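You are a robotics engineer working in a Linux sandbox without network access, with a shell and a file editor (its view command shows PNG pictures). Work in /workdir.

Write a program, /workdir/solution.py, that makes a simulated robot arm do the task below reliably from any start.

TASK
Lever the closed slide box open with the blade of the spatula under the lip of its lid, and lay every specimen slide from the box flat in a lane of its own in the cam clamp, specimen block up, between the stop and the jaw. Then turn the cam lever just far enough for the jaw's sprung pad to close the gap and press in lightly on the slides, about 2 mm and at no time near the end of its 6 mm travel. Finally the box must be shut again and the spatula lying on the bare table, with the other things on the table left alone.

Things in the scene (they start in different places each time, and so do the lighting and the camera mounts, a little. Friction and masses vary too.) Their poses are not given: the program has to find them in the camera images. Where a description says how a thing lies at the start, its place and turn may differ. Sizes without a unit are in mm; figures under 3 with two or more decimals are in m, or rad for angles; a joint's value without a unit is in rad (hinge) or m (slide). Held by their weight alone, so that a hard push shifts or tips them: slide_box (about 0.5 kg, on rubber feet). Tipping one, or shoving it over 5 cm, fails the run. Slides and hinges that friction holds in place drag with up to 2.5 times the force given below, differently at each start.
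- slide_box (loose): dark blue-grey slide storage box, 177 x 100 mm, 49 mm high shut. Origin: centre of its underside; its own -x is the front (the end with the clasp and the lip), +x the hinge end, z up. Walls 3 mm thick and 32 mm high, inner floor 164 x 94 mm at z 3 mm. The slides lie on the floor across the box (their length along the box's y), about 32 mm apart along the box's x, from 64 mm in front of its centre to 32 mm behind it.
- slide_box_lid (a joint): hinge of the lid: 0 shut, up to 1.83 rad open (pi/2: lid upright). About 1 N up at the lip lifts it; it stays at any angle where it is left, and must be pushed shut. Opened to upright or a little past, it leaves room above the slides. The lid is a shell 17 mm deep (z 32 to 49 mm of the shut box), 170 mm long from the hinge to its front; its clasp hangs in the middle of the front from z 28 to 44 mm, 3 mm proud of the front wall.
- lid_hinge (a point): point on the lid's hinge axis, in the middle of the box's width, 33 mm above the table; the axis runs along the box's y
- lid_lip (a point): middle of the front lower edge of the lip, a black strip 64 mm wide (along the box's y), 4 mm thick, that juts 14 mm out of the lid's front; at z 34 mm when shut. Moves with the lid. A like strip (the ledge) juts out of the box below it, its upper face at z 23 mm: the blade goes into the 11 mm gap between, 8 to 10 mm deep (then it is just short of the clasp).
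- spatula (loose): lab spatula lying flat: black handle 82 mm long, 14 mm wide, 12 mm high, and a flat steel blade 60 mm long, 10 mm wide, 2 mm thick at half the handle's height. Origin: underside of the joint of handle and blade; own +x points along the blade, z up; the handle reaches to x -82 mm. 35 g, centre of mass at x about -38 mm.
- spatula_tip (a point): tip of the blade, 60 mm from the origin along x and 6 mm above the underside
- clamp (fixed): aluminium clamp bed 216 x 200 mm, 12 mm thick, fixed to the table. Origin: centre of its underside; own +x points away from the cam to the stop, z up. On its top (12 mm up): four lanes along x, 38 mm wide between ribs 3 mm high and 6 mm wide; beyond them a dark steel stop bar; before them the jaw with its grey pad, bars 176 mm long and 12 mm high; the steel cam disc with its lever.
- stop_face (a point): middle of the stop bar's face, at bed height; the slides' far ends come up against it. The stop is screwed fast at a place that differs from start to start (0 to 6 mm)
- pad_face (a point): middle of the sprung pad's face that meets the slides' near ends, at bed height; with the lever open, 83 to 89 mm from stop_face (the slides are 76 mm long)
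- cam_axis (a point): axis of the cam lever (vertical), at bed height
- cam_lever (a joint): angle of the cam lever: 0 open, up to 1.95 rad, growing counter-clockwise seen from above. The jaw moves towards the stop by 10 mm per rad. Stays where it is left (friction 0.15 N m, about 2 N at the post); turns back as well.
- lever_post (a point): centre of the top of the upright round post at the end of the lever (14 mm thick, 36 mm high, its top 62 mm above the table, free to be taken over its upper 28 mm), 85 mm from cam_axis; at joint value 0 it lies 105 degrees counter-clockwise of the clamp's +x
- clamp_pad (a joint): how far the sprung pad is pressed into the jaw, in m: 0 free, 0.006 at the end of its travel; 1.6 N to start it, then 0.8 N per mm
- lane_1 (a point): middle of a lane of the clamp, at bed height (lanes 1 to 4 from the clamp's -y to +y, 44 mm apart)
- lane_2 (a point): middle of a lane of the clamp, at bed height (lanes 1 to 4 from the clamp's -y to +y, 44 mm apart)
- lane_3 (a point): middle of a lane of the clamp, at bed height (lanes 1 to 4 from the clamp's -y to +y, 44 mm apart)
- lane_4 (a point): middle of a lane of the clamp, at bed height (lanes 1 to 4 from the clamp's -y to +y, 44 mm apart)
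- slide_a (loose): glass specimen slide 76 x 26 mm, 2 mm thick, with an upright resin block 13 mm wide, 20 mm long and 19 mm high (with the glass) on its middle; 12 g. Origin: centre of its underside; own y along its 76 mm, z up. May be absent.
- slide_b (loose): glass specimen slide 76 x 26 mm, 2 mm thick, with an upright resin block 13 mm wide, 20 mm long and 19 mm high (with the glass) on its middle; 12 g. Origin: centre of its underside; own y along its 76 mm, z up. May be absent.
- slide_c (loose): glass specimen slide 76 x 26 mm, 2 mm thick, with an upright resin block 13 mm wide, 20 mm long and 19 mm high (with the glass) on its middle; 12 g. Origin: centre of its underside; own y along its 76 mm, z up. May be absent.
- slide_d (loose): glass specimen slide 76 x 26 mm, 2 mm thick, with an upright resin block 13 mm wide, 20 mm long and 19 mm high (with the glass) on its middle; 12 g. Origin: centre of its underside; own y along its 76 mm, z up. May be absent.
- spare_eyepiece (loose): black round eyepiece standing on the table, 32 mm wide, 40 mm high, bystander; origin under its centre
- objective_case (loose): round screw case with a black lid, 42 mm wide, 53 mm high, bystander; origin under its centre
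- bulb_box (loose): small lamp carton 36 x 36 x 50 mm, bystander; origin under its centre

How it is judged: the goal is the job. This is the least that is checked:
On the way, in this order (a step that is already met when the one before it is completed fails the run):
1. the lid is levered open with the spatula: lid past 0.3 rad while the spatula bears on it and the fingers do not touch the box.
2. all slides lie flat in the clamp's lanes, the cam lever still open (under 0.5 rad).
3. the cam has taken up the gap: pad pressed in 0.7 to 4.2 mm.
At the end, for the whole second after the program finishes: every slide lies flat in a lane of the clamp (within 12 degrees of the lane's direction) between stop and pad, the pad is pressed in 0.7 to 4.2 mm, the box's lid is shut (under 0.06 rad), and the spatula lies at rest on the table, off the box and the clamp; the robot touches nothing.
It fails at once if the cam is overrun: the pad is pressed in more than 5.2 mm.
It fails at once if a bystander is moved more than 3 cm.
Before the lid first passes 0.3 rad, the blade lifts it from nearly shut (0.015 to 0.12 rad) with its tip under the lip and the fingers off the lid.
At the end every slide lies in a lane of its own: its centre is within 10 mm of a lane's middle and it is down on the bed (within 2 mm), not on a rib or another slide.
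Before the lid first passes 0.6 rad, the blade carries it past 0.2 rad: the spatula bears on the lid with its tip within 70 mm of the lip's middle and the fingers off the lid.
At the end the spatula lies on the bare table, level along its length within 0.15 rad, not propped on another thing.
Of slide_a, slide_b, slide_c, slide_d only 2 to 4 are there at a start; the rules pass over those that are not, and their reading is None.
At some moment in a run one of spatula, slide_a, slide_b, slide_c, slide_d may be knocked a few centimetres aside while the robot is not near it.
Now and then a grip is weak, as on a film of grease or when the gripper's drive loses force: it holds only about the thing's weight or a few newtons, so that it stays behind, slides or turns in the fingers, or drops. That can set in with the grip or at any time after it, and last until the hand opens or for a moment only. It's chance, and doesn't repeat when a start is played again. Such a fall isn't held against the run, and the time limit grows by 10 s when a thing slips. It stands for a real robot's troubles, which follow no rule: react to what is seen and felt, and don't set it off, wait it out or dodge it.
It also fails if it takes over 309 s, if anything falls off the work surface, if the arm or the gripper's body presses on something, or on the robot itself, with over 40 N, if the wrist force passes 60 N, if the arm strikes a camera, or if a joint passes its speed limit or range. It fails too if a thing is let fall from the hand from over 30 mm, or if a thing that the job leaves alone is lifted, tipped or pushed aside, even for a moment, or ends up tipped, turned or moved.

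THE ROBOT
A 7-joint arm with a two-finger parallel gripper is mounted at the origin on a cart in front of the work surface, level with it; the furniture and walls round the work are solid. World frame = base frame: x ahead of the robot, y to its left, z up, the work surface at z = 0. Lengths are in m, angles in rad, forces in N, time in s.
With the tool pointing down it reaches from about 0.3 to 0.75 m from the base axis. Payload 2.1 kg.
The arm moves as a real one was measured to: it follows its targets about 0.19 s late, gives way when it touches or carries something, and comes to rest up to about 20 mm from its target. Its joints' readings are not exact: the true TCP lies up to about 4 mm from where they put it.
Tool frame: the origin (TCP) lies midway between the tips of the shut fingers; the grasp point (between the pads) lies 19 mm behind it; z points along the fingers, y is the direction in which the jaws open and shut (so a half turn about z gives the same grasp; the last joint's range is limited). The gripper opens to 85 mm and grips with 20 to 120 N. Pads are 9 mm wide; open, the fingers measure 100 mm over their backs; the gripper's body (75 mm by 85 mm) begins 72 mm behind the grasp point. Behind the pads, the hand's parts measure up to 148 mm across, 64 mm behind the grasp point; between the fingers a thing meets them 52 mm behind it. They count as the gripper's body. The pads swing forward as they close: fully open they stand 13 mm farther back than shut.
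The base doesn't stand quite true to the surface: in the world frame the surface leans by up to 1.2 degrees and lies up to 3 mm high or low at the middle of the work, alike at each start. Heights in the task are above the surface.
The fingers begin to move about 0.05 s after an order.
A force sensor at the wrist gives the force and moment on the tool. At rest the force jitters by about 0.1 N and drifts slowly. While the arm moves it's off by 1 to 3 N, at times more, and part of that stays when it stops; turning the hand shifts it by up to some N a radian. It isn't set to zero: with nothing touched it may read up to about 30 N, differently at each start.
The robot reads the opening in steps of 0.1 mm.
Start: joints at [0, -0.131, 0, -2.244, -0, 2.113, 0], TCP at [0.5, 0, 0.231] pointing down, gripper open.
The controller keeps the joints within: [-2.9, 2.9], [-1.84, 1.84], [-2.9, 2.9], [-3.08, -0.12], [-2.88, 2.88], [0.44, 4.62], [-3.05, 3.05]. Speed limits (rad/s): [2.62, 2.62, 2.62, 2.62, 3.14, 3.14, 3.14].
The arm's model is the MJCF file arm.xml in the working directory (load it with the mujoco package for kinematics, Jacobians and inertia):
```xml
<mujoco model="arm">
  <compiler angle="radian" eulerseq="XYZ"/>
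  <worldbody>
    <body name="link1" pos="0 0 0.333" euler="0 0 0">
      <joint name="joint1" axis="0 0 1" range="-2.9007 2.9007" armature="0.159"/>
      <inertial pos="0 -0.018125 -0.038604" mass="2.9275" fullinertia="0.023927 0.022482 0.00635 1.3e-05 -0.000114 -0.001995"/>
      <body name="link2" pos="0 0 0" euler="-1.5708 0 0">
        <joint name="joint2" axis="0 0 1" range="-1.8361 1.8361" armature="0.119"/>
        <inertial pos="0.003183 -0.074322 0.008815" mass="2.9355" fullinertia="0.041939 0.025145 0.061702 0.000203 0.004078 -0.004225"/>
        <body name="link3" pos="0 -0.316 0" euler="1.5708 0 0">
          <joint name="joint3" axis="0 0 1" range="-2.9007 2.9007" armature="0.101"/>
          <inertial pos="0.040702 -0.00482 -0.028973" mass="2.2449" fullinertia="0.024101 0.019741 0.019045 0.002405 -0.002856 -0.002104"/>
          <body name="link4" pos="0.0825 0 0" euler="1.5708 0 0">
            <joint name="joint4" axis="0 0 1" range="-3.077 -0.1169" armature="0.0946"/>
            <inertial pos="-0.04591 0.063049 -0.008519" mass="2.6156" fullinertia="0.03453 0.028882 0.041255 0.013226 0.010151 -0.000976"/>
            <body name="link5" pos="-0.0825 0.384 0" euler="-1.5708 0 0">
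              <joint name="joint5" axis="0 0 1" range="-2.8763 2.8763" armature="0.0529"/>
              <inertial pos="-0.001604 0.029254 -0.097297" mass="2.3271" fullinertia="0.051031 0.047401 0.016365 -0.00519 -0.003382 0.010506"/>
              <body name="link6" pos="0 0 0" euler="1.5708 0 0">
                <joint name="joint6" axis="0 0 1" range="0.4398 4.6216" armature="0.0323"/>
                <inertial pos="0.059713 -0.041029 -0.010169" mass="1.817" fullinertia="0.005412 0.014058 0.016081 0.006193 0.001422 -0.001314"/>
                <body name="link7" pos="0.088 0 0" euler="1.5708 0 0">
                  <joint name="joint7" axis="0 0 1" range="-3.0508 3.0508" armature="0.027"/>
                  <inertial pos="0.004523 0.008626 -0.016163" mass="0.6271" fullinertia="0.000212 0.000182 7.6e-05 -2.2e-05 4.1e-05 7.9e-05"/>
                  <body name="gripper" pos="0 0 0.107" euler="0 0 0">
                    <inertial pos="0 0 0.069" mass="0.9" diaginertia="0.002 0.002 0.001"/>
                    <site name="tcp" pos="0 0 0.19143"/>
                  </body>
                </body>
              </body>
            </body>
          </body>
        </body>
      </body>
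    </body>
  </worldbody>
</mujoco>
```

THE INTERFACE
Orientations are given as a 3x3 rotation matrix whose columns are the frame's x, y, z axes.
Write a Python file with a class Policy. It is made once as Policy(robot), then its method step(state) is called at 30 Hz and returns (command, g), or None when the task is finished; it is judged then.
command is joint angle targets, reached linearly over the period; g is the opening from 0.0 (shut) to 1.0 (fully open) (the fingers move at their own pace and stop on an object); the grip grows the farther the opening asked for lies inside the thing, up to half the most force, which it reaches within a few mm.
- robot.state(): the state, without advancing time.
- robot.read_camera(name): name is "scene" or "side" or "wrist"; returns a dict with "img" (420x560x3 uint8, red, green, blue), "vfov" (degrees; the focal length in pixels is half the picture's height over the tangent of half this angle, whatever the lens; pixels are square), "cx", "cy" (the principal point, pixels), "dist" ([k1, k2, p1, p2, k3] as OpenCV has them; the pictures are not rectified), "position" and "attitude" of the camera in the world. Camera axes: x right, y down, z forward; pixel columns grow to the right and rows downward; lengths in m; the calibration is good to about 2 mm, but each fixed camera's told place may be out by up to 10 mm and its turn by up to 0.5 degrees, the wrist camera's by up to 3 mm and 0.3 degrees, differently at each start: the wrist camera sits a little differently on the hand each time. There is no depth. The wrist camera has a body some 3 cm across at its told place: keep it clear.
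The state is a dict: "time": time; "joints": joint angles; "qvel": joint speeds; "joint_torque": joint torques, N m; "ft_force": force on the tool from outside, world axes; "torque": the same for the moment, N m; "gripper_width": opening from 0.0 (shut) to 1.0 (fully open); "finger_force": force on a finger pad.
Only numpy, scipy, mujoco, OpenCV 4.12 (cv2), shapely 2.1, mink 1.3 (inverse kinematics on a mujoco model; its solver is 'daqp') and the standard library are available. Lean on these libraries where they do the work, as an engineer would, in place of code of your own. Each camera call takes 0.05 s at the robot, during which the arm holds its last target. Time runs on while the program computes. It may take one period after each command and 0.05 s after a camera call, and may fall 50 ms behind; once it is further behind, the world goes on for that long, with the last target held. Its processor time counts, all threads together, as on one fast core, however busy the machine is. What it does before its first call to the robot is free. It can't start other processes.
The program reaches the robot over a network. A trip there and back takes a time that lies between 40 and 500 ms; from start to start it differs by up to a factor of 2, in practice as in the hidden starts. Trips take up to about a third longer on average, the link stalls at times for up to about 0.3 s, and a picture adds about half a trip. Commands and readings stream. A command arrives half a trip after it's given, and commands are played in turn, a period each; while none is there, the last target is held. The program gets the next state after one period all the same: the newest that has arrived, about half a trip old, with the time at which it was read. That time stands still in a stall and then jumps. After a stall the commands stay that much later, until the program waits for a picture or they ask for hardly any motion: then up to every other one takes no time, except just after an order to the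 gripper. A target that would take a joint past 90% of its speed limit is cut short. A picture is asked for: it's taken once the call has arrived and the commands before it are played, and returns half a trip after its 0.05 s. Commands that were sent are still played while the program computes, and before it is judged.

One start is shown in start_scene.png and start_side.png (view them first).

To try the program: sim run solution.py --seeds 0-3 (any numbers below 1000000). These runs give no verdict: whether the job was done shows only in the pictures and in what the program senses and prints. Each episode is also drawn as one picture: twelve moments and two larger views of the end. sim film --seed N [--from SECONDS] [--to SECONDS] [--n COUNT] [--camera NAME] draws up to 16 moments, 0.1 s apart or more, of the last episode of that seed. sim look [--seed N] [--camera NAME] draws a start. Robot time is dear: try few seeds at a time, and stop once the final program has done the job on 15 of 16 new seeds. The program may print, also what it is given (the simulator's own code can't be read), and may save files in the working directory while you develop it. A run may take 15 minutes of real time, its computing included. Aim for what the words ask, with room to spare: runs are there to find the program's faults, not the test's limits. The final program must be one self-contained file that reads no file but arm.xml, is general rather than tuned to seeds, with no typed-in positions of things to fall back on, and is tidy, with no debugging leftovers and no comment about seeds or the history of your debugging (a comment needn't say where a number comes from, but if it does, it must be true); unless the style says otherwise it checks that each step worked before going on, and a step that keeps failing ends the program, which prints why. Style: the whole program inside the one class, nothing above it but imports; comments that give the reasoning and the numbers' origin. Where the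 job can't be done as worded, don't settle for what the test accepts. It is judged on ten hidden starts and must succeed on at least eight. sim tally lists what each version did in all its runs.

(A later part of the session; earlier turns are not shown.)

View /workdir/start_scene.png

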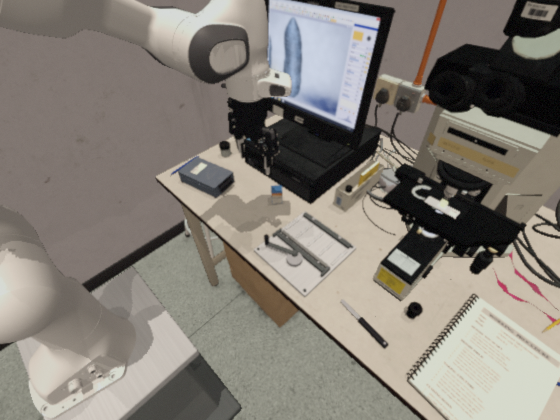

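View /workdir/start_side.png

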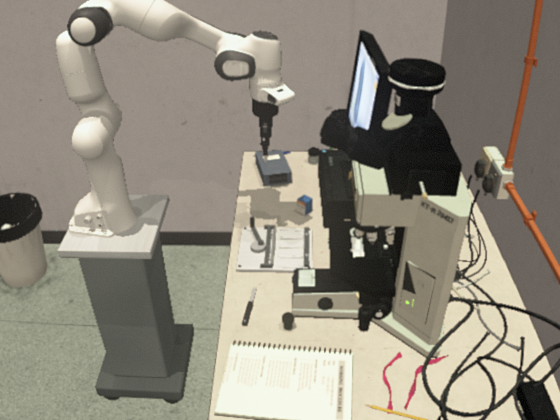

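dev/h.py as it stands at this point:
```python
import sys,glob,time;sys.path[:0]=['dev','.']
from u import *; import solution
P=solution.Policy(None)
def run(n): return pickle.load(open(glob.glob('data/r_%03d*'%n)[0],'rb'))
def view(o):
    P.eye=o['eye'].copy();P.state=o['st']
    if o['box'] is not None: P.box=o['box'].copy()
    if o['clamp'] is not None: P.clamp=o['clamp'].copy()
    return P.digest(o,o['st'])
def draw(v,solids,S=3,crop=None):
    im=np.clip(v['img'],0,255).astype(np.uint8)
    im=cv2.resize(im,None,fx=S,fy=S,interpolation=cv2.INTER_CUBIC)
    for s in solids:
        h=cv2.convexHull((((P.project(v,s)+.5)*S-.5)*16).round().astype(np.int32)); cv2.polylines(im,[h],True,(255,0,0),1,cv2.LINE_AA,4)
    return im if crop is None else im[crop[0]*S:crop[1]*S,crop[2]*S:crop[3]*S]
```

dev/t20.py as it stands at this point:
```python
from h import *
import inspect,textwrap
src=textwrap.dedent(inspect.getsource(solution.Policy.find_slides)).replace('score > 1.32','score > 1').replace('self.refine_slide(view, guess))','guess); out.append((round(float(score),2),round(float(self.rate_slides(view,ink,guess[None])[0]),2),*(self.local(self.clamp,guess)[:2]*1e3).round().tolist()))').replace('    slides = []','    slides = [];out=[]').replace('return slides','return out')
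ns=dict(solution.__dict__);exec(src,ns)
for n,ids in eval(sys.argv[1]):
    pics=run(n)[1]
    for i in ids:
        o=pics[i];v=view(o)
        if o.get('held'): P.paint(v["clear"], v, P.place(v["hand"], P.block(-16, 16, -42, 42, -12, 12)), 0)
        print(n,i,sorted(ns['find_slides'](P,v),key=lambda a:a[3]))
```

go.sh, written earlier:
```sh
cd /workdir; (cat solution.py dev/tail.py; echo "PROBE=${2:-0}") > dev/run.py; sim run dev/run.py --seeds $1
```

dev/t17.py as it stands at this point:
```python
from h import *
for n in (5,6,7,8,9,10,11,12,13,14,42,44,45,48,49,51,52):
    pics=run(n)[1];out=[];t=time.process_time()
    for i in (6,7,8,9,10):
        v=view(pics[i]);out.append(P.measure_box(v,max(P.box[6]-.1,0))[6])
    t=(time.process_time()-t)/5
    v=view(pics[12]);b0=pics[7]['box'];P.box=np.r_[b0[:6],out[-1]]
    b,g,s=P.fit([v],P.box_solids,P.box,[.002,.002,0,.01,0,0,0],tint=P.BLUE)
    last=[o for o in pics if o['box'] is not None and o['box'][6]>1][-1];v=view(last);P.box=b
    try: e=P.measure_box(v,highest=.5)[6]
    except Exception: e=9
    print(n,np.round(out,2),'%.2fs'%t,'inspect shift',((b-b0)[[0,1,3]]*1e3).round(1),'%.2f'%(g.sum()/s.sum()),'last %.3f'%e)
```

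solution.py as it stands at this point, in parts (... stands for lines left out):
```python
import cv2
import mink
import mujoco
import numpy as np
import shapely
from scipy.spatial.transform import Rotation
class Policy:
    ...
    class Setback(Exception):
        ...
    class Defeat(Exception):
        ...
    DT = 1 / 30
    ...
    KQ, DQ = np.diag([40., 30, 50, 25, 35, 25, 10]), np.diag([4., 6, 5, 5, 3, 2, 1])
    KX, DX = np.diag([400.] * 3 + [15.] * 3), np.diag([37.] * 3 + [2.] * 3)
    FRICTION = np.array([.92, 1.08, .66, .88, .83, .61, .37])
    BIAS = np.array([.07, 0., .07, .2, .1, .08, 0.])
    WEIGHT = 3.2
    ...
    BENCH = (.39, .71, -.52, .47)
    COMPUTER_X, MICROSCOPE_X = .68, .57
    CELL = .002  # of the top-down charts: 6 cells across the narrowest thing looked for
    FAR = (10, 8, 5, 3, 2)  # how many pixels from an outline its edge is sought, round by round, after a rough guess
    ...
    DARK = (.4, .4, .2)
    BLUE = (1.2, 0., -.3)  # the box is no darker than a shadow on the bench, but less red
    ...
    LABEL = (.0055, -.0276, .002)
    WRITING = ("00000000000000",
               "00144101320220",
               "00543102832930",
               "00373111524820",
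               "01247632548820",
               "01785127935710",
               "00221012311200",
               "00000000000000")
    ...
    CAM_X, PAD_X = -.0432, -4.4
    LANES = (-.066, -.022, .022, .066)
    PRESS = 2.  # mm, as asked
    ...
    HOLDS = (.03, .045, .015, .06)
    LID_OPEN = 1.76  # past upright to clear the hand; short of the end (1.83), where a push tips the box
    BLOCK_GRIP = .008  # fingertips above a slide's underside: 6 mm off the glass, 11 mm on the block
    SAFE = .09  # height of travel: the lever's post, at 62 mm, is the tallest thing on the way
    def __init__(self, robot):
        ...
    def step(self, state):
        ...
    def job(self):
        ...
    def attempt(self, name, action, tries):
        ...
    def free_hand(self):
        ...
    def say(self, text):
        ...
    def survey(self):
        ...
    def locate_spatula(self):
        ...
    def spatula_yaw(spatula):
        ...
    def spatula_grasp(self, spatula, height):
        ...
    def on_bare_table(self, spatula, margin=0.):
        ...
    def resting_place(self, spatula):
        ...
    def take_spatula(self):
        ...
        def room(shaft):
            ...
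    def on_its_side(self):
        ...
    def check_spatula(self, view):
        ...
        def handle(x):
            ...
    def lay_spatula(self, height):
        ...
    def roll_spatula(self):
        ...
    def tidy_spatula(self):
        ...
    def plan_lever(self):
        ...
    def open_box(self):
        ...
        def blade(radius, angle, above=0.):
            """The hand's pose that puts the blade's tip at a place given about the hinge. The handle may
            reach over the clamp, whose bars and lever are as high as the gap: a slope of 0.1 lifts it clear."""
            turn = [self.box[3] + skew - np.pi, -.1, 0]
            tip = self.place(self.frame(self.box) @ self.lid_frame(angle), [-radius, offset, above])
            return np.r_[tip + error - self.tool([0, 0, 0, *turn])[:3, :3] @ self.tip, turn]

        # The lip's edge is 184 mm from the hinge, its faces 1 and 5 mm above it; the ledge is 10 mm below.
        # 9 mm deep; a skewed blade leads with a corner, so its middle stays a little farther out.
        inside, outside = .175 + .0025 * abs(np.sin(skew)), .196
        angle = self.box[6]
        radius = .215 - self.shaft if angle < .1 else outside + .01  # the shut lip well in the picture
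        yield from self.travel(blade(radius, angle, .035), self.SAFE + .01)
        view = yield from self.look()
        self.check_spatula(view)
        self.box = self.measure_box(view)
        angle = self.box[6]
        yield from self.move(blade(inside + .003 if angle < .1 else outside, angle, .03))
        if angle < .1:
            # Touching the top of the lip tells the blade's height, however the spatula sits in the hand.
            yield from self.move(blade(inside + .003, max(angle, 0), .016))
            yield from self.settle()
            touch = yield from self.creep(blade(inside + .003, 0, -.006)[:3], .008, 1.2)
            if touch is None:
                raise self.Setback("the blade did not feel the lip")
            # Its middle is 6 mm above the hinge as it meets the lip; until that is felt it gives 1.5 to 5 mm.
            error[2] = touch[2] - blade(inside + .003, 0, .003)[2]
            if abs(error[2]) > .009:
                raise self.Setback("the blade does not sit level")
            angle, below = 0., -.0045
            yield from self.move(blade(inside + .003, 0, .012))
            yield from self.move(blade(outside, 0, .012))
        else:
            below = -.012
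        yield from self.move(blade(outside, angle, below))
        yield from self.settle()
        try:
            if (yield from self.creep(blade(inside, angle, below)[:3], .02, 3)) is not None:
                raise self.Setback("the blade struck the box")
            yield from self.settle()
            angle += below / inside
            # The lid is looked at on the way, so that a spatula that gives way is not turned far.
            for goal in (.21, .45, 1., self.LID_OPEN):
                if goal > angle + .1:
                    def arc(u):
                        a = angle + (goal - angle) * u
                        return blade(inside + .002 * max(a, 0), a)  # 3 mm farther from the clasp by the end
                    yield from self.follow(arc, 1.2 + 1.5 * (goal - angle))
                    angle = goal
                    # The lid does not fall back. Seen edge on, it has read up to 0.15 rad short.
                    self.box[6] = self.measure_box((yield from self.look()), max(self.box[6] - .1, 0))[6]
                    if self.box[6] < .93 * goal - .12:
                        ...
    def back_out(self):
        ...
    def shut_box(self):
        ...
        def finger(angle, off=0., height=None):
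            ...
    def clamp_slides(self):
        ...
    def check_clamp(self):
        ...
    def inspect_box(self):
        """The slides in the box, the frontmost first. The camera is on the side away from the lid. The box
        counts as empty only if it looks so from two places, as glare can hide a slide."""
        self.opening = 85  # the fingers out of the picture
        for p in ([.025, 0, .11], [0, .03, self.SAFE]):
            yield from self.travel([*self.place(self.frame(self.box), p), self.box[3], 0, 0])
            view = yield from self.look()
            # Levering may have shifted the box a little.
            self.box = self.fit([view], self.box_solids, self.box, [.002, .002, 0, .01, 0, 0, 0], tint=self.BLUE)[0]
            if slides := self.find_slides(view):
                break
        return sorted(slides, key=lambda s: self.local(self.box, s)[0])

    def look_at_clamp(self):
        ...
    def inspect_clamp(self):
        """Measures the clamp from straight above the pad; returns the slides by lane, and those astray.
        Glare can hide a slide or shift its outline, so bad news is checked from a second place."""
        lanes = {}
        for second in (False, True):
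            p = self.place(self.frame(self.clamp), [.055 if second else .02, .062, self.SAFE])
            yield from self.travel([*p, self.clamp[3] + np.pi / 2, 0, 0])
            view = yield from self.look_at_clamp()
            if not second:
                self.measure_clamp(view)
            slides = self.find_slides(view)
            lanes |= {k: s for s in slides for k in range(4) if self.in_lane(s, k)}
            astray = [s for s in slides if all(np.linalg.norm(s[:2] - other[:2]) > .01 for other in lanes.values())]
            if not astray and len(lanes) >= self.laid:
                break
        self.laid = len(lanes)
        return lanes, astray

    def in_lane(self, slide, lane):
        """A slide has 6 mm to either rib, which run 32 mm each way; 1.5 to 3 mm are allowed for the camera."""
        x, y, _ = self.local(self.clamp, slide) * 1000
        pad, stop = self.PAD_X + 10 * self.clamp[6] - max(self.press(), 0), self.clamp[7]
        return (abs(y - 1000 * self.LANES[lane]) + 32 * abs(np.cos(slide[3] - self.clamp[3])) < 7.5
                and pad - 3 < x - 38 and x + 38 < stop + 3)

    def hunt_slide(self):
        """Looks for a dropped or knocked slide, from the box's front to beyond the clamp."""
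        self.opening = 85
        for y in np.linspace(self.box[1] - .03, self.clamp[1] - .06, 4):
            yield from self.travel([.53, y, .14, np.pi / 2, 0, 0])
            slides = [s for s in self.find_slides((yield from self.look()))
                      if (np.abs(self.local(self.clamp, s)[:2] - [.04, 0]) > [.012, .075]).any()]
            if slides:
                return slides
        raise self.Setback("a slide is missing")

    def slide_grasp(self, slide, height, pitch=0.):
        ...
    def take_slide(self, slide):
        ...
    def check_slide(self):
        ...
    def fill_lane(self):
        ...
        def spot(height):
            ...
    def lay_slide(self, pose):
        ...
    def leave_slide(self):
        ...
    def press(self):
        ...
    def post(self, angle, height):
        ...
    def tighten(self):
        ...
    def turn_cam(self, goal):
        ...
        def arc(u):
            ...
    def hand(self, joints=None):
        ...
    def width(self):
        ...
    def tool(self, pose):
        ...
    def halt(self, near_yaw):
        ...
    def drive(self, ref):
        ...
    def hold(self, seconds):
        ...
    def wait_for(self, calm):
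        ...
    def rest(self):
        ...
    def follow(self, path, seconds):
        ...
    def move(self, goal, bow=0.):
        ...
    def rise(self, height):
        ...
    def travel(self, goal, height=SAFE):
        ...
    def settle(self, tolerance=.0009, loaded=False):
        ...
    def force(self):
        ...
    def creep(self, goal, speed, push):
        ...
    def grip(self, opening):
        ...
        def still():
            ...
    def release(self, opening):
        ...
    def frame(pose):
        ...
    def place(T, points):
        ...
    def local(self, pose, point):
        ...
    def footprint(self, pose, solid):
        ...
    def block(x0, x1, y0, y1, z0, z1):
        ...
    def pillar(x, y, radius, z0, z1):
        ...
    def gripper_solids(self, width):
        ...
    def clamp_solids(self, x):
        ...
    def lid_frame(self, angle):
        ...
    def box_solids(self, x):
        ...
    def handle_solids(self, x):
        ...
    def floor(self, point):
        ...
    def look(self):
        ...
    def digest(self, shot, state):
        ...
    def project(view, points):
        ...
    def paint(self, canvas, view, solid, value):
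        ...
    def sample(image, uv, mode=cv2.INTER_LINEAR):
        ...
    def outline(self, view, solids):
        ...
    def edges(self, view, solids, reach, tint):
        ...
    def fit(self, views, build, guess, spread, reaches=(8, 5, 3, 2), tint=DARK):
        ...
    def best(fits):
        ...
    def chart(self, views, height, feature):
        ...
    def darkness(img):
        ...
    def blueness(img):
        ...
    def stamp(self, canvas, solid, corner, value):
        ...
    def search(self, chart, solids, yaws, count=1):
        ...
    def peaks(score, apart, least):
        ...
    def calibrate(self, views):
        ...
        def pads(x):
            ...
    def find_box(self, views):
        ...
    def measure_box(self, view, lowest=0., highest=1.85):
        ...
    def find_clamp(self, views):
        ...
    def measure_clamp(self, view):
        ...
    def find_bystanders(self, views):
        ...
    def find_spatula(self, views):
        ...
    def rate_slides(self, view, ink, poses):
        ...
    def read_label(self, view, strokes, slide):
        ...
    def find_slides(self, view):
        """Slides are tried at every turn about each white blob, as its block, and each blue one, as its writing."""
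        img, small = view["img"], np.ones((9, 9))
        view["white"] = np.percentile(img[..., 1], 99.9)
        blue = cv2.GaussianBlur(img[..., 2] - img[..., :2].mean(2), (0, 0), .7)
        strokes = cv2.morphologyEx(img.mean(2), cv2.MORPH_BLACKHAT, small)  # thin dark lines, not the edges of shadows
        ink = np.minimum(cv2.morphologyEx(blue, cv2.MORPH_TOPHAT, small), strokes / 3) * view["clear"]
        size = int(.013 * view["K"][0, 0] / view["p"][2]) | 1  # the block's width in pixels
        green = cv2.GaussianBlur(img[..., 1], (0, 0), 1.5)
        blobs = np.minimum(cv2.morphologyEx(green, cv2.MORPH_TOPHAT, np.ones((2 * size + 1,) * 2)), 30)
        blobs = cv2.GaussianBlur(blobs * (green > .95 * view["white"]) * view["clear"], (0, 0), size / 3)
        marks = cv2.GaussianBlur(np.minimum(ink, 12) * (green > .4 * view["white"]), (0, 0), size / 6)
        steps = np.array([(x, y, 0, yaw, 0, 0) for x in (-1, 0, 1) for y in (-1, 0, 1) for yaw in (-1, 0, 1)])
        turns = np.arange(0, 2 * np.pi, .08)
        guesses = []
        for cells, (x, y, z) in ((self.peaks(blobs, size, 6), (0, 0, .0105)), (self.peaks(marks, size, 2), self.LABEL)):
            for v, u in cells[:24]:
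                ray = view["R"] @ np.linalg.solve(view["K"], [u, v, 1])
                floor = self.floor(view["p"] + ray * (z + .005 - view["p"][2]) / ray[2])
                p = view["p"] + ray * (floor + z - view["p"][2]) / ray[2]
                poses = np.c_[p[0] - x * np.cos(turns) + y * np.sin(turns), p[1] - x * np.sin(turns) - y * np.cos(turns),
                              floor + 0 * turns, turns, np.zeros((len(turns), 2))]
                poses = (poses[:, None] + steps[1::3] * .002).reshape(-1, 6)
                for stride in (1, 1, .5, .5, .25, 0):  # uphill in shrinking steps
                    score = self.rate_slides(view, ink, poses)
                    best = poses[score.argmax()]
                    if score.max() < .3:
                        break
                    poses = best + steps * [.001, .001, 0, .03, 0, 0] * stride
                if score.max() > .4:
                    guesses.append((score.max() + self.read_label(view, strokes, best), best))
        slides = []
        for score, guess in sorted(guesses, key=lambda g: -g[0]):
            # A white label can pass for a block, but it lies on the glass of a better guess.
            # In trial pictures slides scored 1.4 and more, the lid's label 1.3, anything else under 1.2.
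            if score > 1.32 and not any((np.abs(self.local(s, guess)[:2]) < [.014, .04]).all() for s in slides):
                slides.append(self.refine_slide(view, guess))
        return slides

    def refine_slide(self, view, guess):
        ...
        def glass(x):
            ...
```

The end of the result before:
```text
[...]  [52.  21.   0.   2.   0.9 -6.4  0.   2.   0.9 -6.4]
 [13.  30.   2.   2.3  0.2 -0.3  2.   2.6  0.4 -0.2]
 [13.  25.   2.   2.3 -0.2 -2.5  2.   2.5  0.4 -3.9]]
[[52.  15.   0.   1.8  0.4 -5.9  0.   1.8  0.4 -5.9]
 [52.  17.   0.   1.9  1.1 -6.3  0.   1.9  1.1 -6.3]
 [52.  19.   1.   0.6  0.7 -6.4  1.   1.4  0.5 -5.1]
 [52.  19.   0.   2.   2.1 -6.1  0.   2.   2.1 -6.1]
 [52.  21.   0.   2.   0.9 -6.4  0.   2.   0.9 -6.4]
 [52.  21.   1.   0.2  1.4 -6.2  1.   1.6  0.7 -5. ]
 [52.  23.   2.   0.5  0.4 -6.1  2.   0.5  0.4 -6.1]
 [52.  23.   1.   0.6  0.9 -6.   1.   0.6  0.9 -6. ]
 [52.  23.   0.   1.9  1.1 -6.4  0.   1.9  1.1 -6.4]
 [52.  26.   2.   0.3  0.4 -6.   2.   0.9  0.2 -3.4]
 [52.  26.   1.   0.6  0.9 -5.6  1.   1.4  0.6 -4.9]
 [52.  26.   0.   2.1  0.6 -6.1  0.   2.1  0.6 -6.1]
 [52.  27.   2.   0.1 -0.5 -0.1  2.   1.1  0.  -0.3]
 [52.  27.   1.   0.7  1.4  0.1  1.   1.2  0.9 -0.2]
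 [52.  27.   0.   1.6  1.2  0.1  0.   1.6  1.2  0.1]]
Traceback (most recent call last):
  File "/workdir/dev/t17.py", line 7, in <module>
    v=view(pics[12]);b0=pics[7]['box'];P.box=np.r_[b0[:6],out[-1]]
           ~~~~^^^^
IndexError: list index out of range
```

```bash
cd /workdir && sed -i 's/(5,6,7,8,9,10,11,12,13,14,42,44,45,48,49,51,52)/(48,49,51,52)/' dev/t17.py && python dev/t17.py; cat > dev/t22.py <<'E'
from h import *
import inspect,textwrap
src=textwrap.dedent(inspect.getsource(solution.Policy.find_slides))
src=src.replace('for v, u in cells[:24]:','L.append(len(cells))\n        for rank,(v, u) in enumerate(cells[:60]):').replace('guesses.append((score.max() + self.read_label(view, strokes, best), best))','guesses.append((score.max() + self.read_label(view, strokes, best), best)); guesses[-1][0]>1.32 and L.append(("B" if z>.01 else "W")+"%d:%.0f:%.2f"%(rank,self.local(self.clamp,best)[1]*1e3,guesses[-1][0]))')
ns=dict(solution.__dict__);ns['L']=[];exec(src,ns)
for n,ids in ((52,(15,19,21,23,26,27)),(6,(27,29,30)),(10,(23,25)),(44,(34,))):
    for i in ids:
        o=run(n)[1][i];v=view(o);ns['L'].clear();ns['find_slides'](P,v);print(n,i,*ns['L'])
E
python dev/t22.py
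```

```text
48 [-0.01  0.17  0.41  1.    1.73] 1.35s inspect shift [ 1.6  1.6 -0.7] 0.97 last -0.001
49 [-0.    0.19  0.43  0.99  1.73] 1.33s inspect shift [0. 0. 0.] nan last 0.007
51 [-0.    0.15  0.39  0.98  1.74] 0.98s inspect shift [ 1.6  1.8 -4. ] 0.60 last 0.005
52 [-0.    0.19  0.43  0.99  1.73] 0.98s inspect shift [0.6 0.4 1.1] 0.96 last 9.000
52 15 21 B1:-65:1.78 9 W0:-65:1.75
52 19 24 B2:-64:1.75 B3:-22:1.78 9 W0:-65:1.74 W1:-22:1.75
52 21 29 B3:-64:1.79 B4:-22:1.75 11 W0:-64:1.75 W1:-22:1.77
52 23 25 B2:-65:1.74 B4:-22:1.80 B5:22:1.81 14 W0:-64:1.75 W1:-22:1.81 W2:22:1.82
52 26 30 B2:-64:1.76 B4:-21:1.77 B5:22:1.80 16 W0:-64:1.80 W1:-22:1.77 W2:22:1.81
52 27 19 B0:-64:1.78 B3:22:1.85 B4:-21:1.78 B8:-73:1.39 13 W0:-21:1.78 W1:-64:1.79 W2:22:1.81
6 27 8 B0:-66:1.94 B1:65:1.78 B3:21:1.81 B4:-22:1.80 14 W0:-22:1.80 W1:-66:1.93 W2:21:1.81 W3:65:1.80
6 29 7 B0:-65:1.91 B1:66:1.83 B2:22:1.84 B3:-21:1.89 18 W0:23:1.85 W1:66:1.83 W2:-21:1.88 W4:-65:1.88
6 30 8 B0:-65:1.92 B1:66:1.83 B2:22:1.87 B3:-22:1.71 17 W0:-22:1.72 W1:-65:1.92 W2:22:1.87 W3:66:1.85
10 23 27 B3:-65:1.70 B7:22:1.78 B10:-21:1.73 4 W0:-65:1.69 W1:-21:1.72 W2:22:1.78
10 25 30 B7:-65:1.59 B8:-21:1.62 B9:22:1.70 6 W2:-21:1.64 W3:-65:1.58
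44 34 7 B3:23:1.62 B5:-22:1.73 23 W1:-65:1.68 W6:-22:1.70 W7:23:1.63
/workdir/dev/t17.py:12: RuntimeWarning: invalid value encountered in scalar divide
  print(n,np.round(out,2),'%.2fs'%t,'inspect shift',((b-b0)[[0,1,3]]*1e3).round(1),'%.2f'%(g.sum()/s.sum()),'last %.3f'%e)
```

```bash
cd /workdir && python - <<'E'
import cv2,numpy as np
a=cv2.imread('pics/film_65_207.png')[675:1000,100:520];b=cv2.imread('pics/film_67_207.png')[675:1000,100:520]
cv2.imwrite('m.png',cv2.resize(np.hstack([a,b]),None,fx=2.1,fy=2.1,interpolation=cv2.INTER_CUBIC))
E
python dev/t20.py '[(52,(14,18,22))]'
```

View /workdir/m.png

```text
52 14 []
52 18 [(1.81, 0.91, 40.0, -63.0)]
52 22 [(1.77, 0.88, 40.0, -63.0), (1.76, 0.85, 40.0, -21.0), (1.03, 0.55, 41.0, -5.0)]
```

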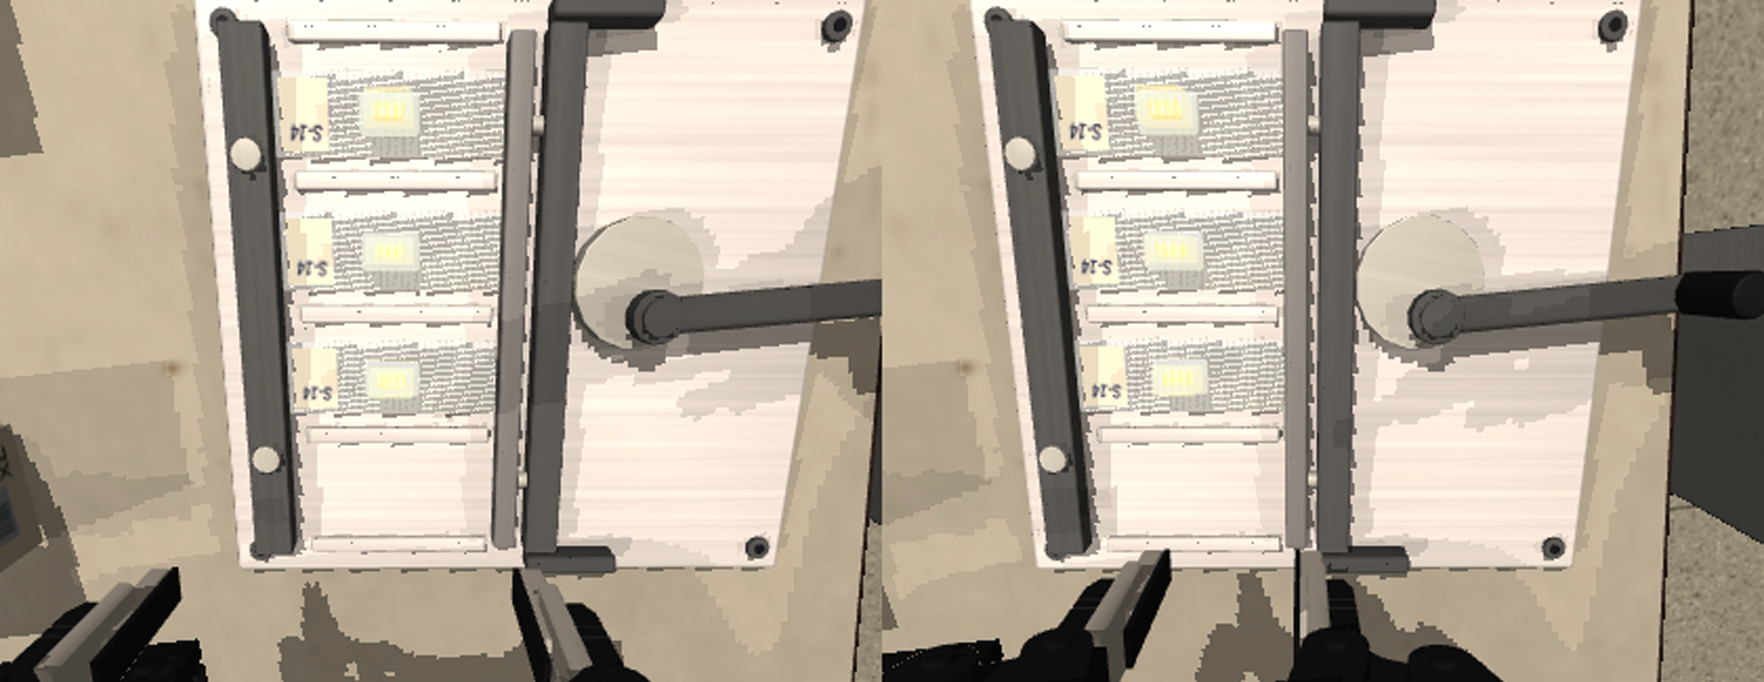

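```bash
cd /workdir && python - <<'E'
s=open('solution.py').read()
def rep(a,b):
    global s
    assert s.count(a)==1,a
    s=s.replace(a,b)
a=s.index('        """A slide has 6 mm to either rib');b=s.index("    def hunt_slide")
s=s[:a]+'''        """A slide has 6 mm to either rib, which run 32 mm each way. In glare the camera errs by up to
        0.06 rad in its turn and 3 mm along it."""
        x, y, _ = self.local(self.clamp, slide) * 1000
        skew = max(abs(np.cos(slide[3] - self.clamp[3])) - .06, 0)
        pad, stop = self.PAD_X + 10 * self.clamp[6] - max(self.press(), 0), self.clamp[7]
        return abs(y - 1000 * self.LANES[lane]) + 32 * skew < 6.5 and pad - 3 < x - 38 and x + 38 < stop + 3

'''+s[b:]
rep("# The lid does not fall back. Seen edge on, it has read up to 0.15 rad short.","# The lid does not fall back. It trails the goal by some 0.04 rad, as the grip gives.")
rep("if self.box[6] < .93 * goal - .12:","if self.box[6] < goal - .13:")
open('solution.py','w').write(s)
E
sh dev/go.sh 209,10 "" a skip | cut -c1-200
```

```text
seed 209: ran (78.83 s, 4.22 s of it while the program computed)
  peaks (forces smoothed over 0.04 s; joint_speed as a share of its limit): {'wrist_N': 6.44, 'joint_speed': 0.67}
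  printed:
       22.4 #4 touch 1.5 16.8 [-1.4  0.8]
       35.1 #6 touch 1.2 8.8 [ 0.6 -1.5]
      51.5 s  lid open at 1.74 rad
       75.0 #11 touch 5 15.3 [-0.2  2.4]
      77.4 s  lid shut at 0.009 rad
      77.4 s  done
    lids [-0.004, 0.151, 0.384, 0.98, 1.741, 0.009] count 0 lag 0.25 box [0.5086 0.265  1.2692] clamp [ 0.5415 -0.0906  0.0315  0.1473 80.1511] carton [[0.626, 0.084], [0.48, -0.468]] spat [ 0.545  -0
    saved 54
seed 10: ran (71.68 s, 3.83 s of it while the program computed)
  peaks (forces smoothed over 0.04 s; joint_speed as a share of its limit): {'wrist_N': 8.29, 'joint_speed': 0.65}
  printed:
       18.5 #4 touch 1.5 14.8 [-1.   0.5]
       29.9 #6 touch 1.2 12.4 [ 0.1 -0.1]
      45.1 s  lid open at 1.74 rad
       67.7 #11 touch 5 15.2 [-0.6  0.6]
      70.1 s  lid shut at 0.009 rad
      70.1 s  done
    lids [-0.001, 0.188, 0.43, 0.992, 1.743, 0.009] count 0 lag 0.22 box [0.5912 0.2839 1.4315] clamp [ 0.5135 -0.121   0.0296  0.1379 82.8943] carton [[0.594, 0.082], [0.598, -0.438]] spat [ 0.4879 -
    saved 53
seed 10 drawn, picture: /workdir/pics/film_69_10.png
seed 209 drawn, picture: /workdir/pics/film_69_209.png
2 run
```

```bash
cd /workdir && cat > dev/t23.py <<'E'
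from h import *
ims=[]
for n,i in ((49,10),(49,26),(53,10),(21,0)):
    v=view(run(n)[1][i]);ims.append(cv2.resize(draw(v,[P.pillar(700,450,40,0,1),P.pillar(700,450,40,100,101),P.pillar(700,450,40,200,201)],2),(840,630),interpolation=cv2.INTER_AREA))
save('m.png',np.vstack([np.hstack(ims[:2]),np.hstack(ims[2:])]))
for box in ([.6,.33,1.27],[.6,.33,1.85],[.585,.36,1.57],[.47,.19,1.85]):
    P.box=np.array([*box[:2],0,box[2],0,0,1.75]);q=np.array([0,-.131,0,-2.244,0,2.113,0.])
    P.state=dict(joints=q,ft_force=np.zeros(3),time=0,qvel=np.zeros(7));P.felt=np.zeros(3);P.forces={};P.halt(0.);P.held=None;P.bystanders=[]
    err=[];sp=[];d=[]
    try:
      for _ in P.shut_box():
        P.state=dict(P.state,joints=P.q_ref,time=P.state['time']+P.DT);T=P.hand();err.append(np.linalg.norm(T[:3,3]-P.ref[:3]));sp.append(np.abs(P.speed).max())
        k=P.place(T,np.array([[x,y,-.083] for x in(-.017,.017) for y in (-.074,.074)]));j=np.argmin(np.linalg.norm(k[:,:2]-[.7,.45],axis=1));d.append((np.linalg.norm(k[j,:2]-[.7,.45]),k[j,2]))
    except P.Setback as e: pass
    print(box,'ik err %.4f speed %.2f'%(max(err),max(sp)),'knuckle to bottle axis, z',np.round(min(d),3))
E
python dev/t23.py
```

View /workdir/m.png

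```text
[0.6, 0.33, 1.27] ik err 0.0000 speed 0.89 knuckle to bottle axis, z [0.032 0.272]
[0.6, 0.33, 1.85] ik err 0.0000 speed 1.47 knuckle to bottle axis, z [0.08  0.268]
[0.585, 0.36, 1.57] ik err 0.0000 speed 1.15 knuckle to bottle axis, z [0.07  0.269]
[0.47, 0.19, 1.85] ik err 0.0000 speed 1.62 knuckle to bottle axis, z [0.244 0.333]
```

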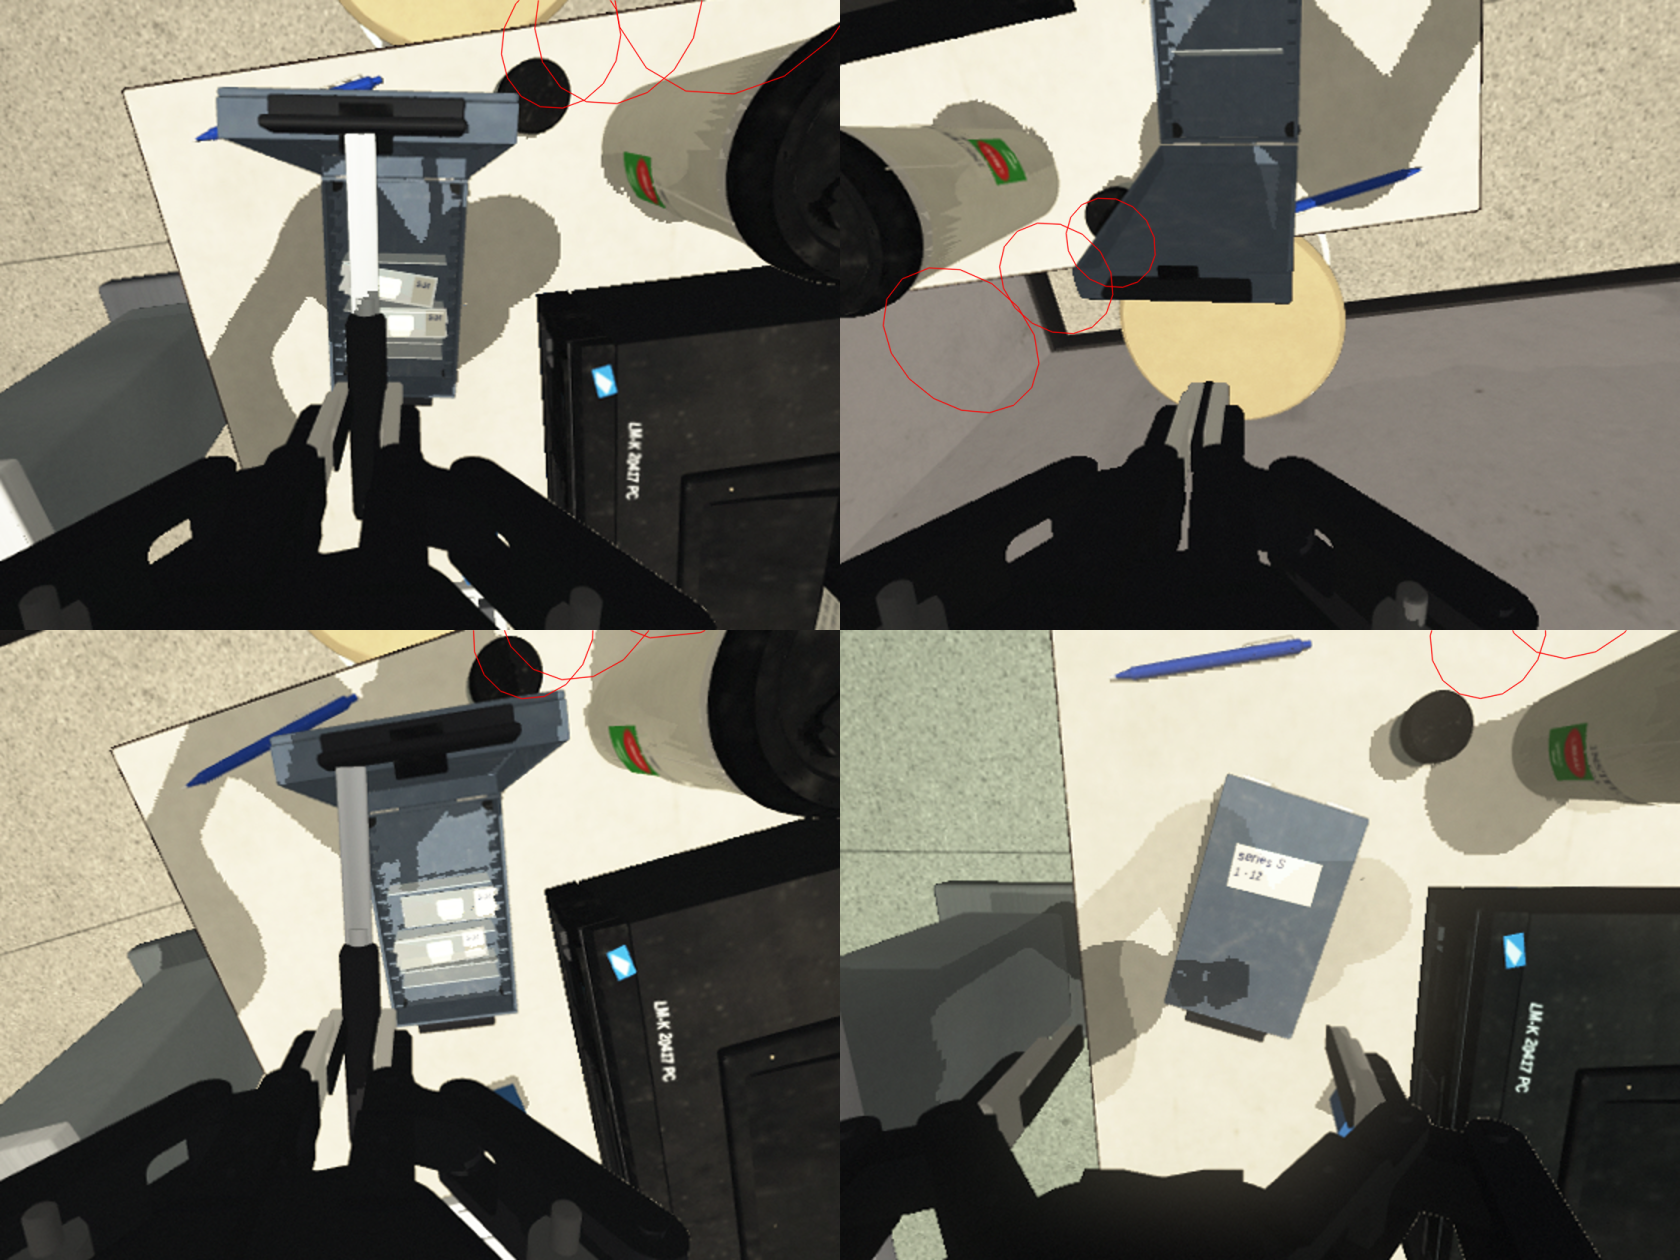

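```bash
cd /workdir && awk 'length>122{print FNR": "length}' solution.py; grep -n "measure_box" solution.py; sim run solution.py --seeds 300-305 | grep -v "laid in\|peaks\|printed\|drawn"
```

```text
357:        self.box = self.measure_box(view)
392:                    self.box[6] = self.measure_box((yield from self.look()), max(self.box[6] - .1, 0))[6]
427:        self.box = self.measure_box((yield from self.look()), highest=.5)
1085:    def measure_box(self, view, lowest=0., highest=1.85):
seed 300: ran (143.61 s, 5.88 s of it while the program computed)
      46.6 s  lid open at 1.74 rad
     119.6 s  2 slides clamped, pad pressed in 1.8 mm
     133.5 s  lid shut at 0.015 rad
     142.0 s  done
seed 301: ran (177.7 s, 6.12 s of it while the program computed)
      29.5 s  opening the box: the blade does not sit level
      63.1 s  opening the box: the blade does not sit level
      96.4 s  opening the box: the blade does not sit level
     129.3 s  opening the box: the blade does not sit level
     163.3 s  opening the box: the blade does not sit level
     176.2 s  giving up: opening the box failed 5 times, last because the blade does not sit level
seed 302: ran (149.22 s, 7.43 s of it while the program computed)
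      46.9 s  lid open at 1.75 rad
     125.3 s  2 slides clamped, pad pressed in 1.9 mm
     140.0 s  lid shut at 0.002 rad
     147.6 s  done
seed 303: ran (203.21 s, 8.68 s of it while the program computed)
      46.8 s  lid open at 1.74 rad
      69.2 s  clamping the slides: the fingers, 0.0 mm apart, do not hold a slide by its ends
     178.9 s  4 slides clamped, pad pressed in 1.7 mm
     193.2 s  lid shut at 0.013 rad
     201.6 s  done
seed 304: ran (185.32 s, 7.89 s of it while the program computed)
      48.8 s  lid open at 1.73 rad
     161.4 s  4 slides clamped, pad pressed in 1.7 mm
     175.6 s  lid shut at 0.008 rad
     183.8 s  done
seed 305: ran (185.57 s, 10.33 s of it while the program computed)
      47.7 s  lid open at 1.74 rad
     162.0 s  4 slides clamped, pad pressed in 1.8 mm
     175.9 s  lid shut at 0.001 rad
     183.9 s  done
6 run
```

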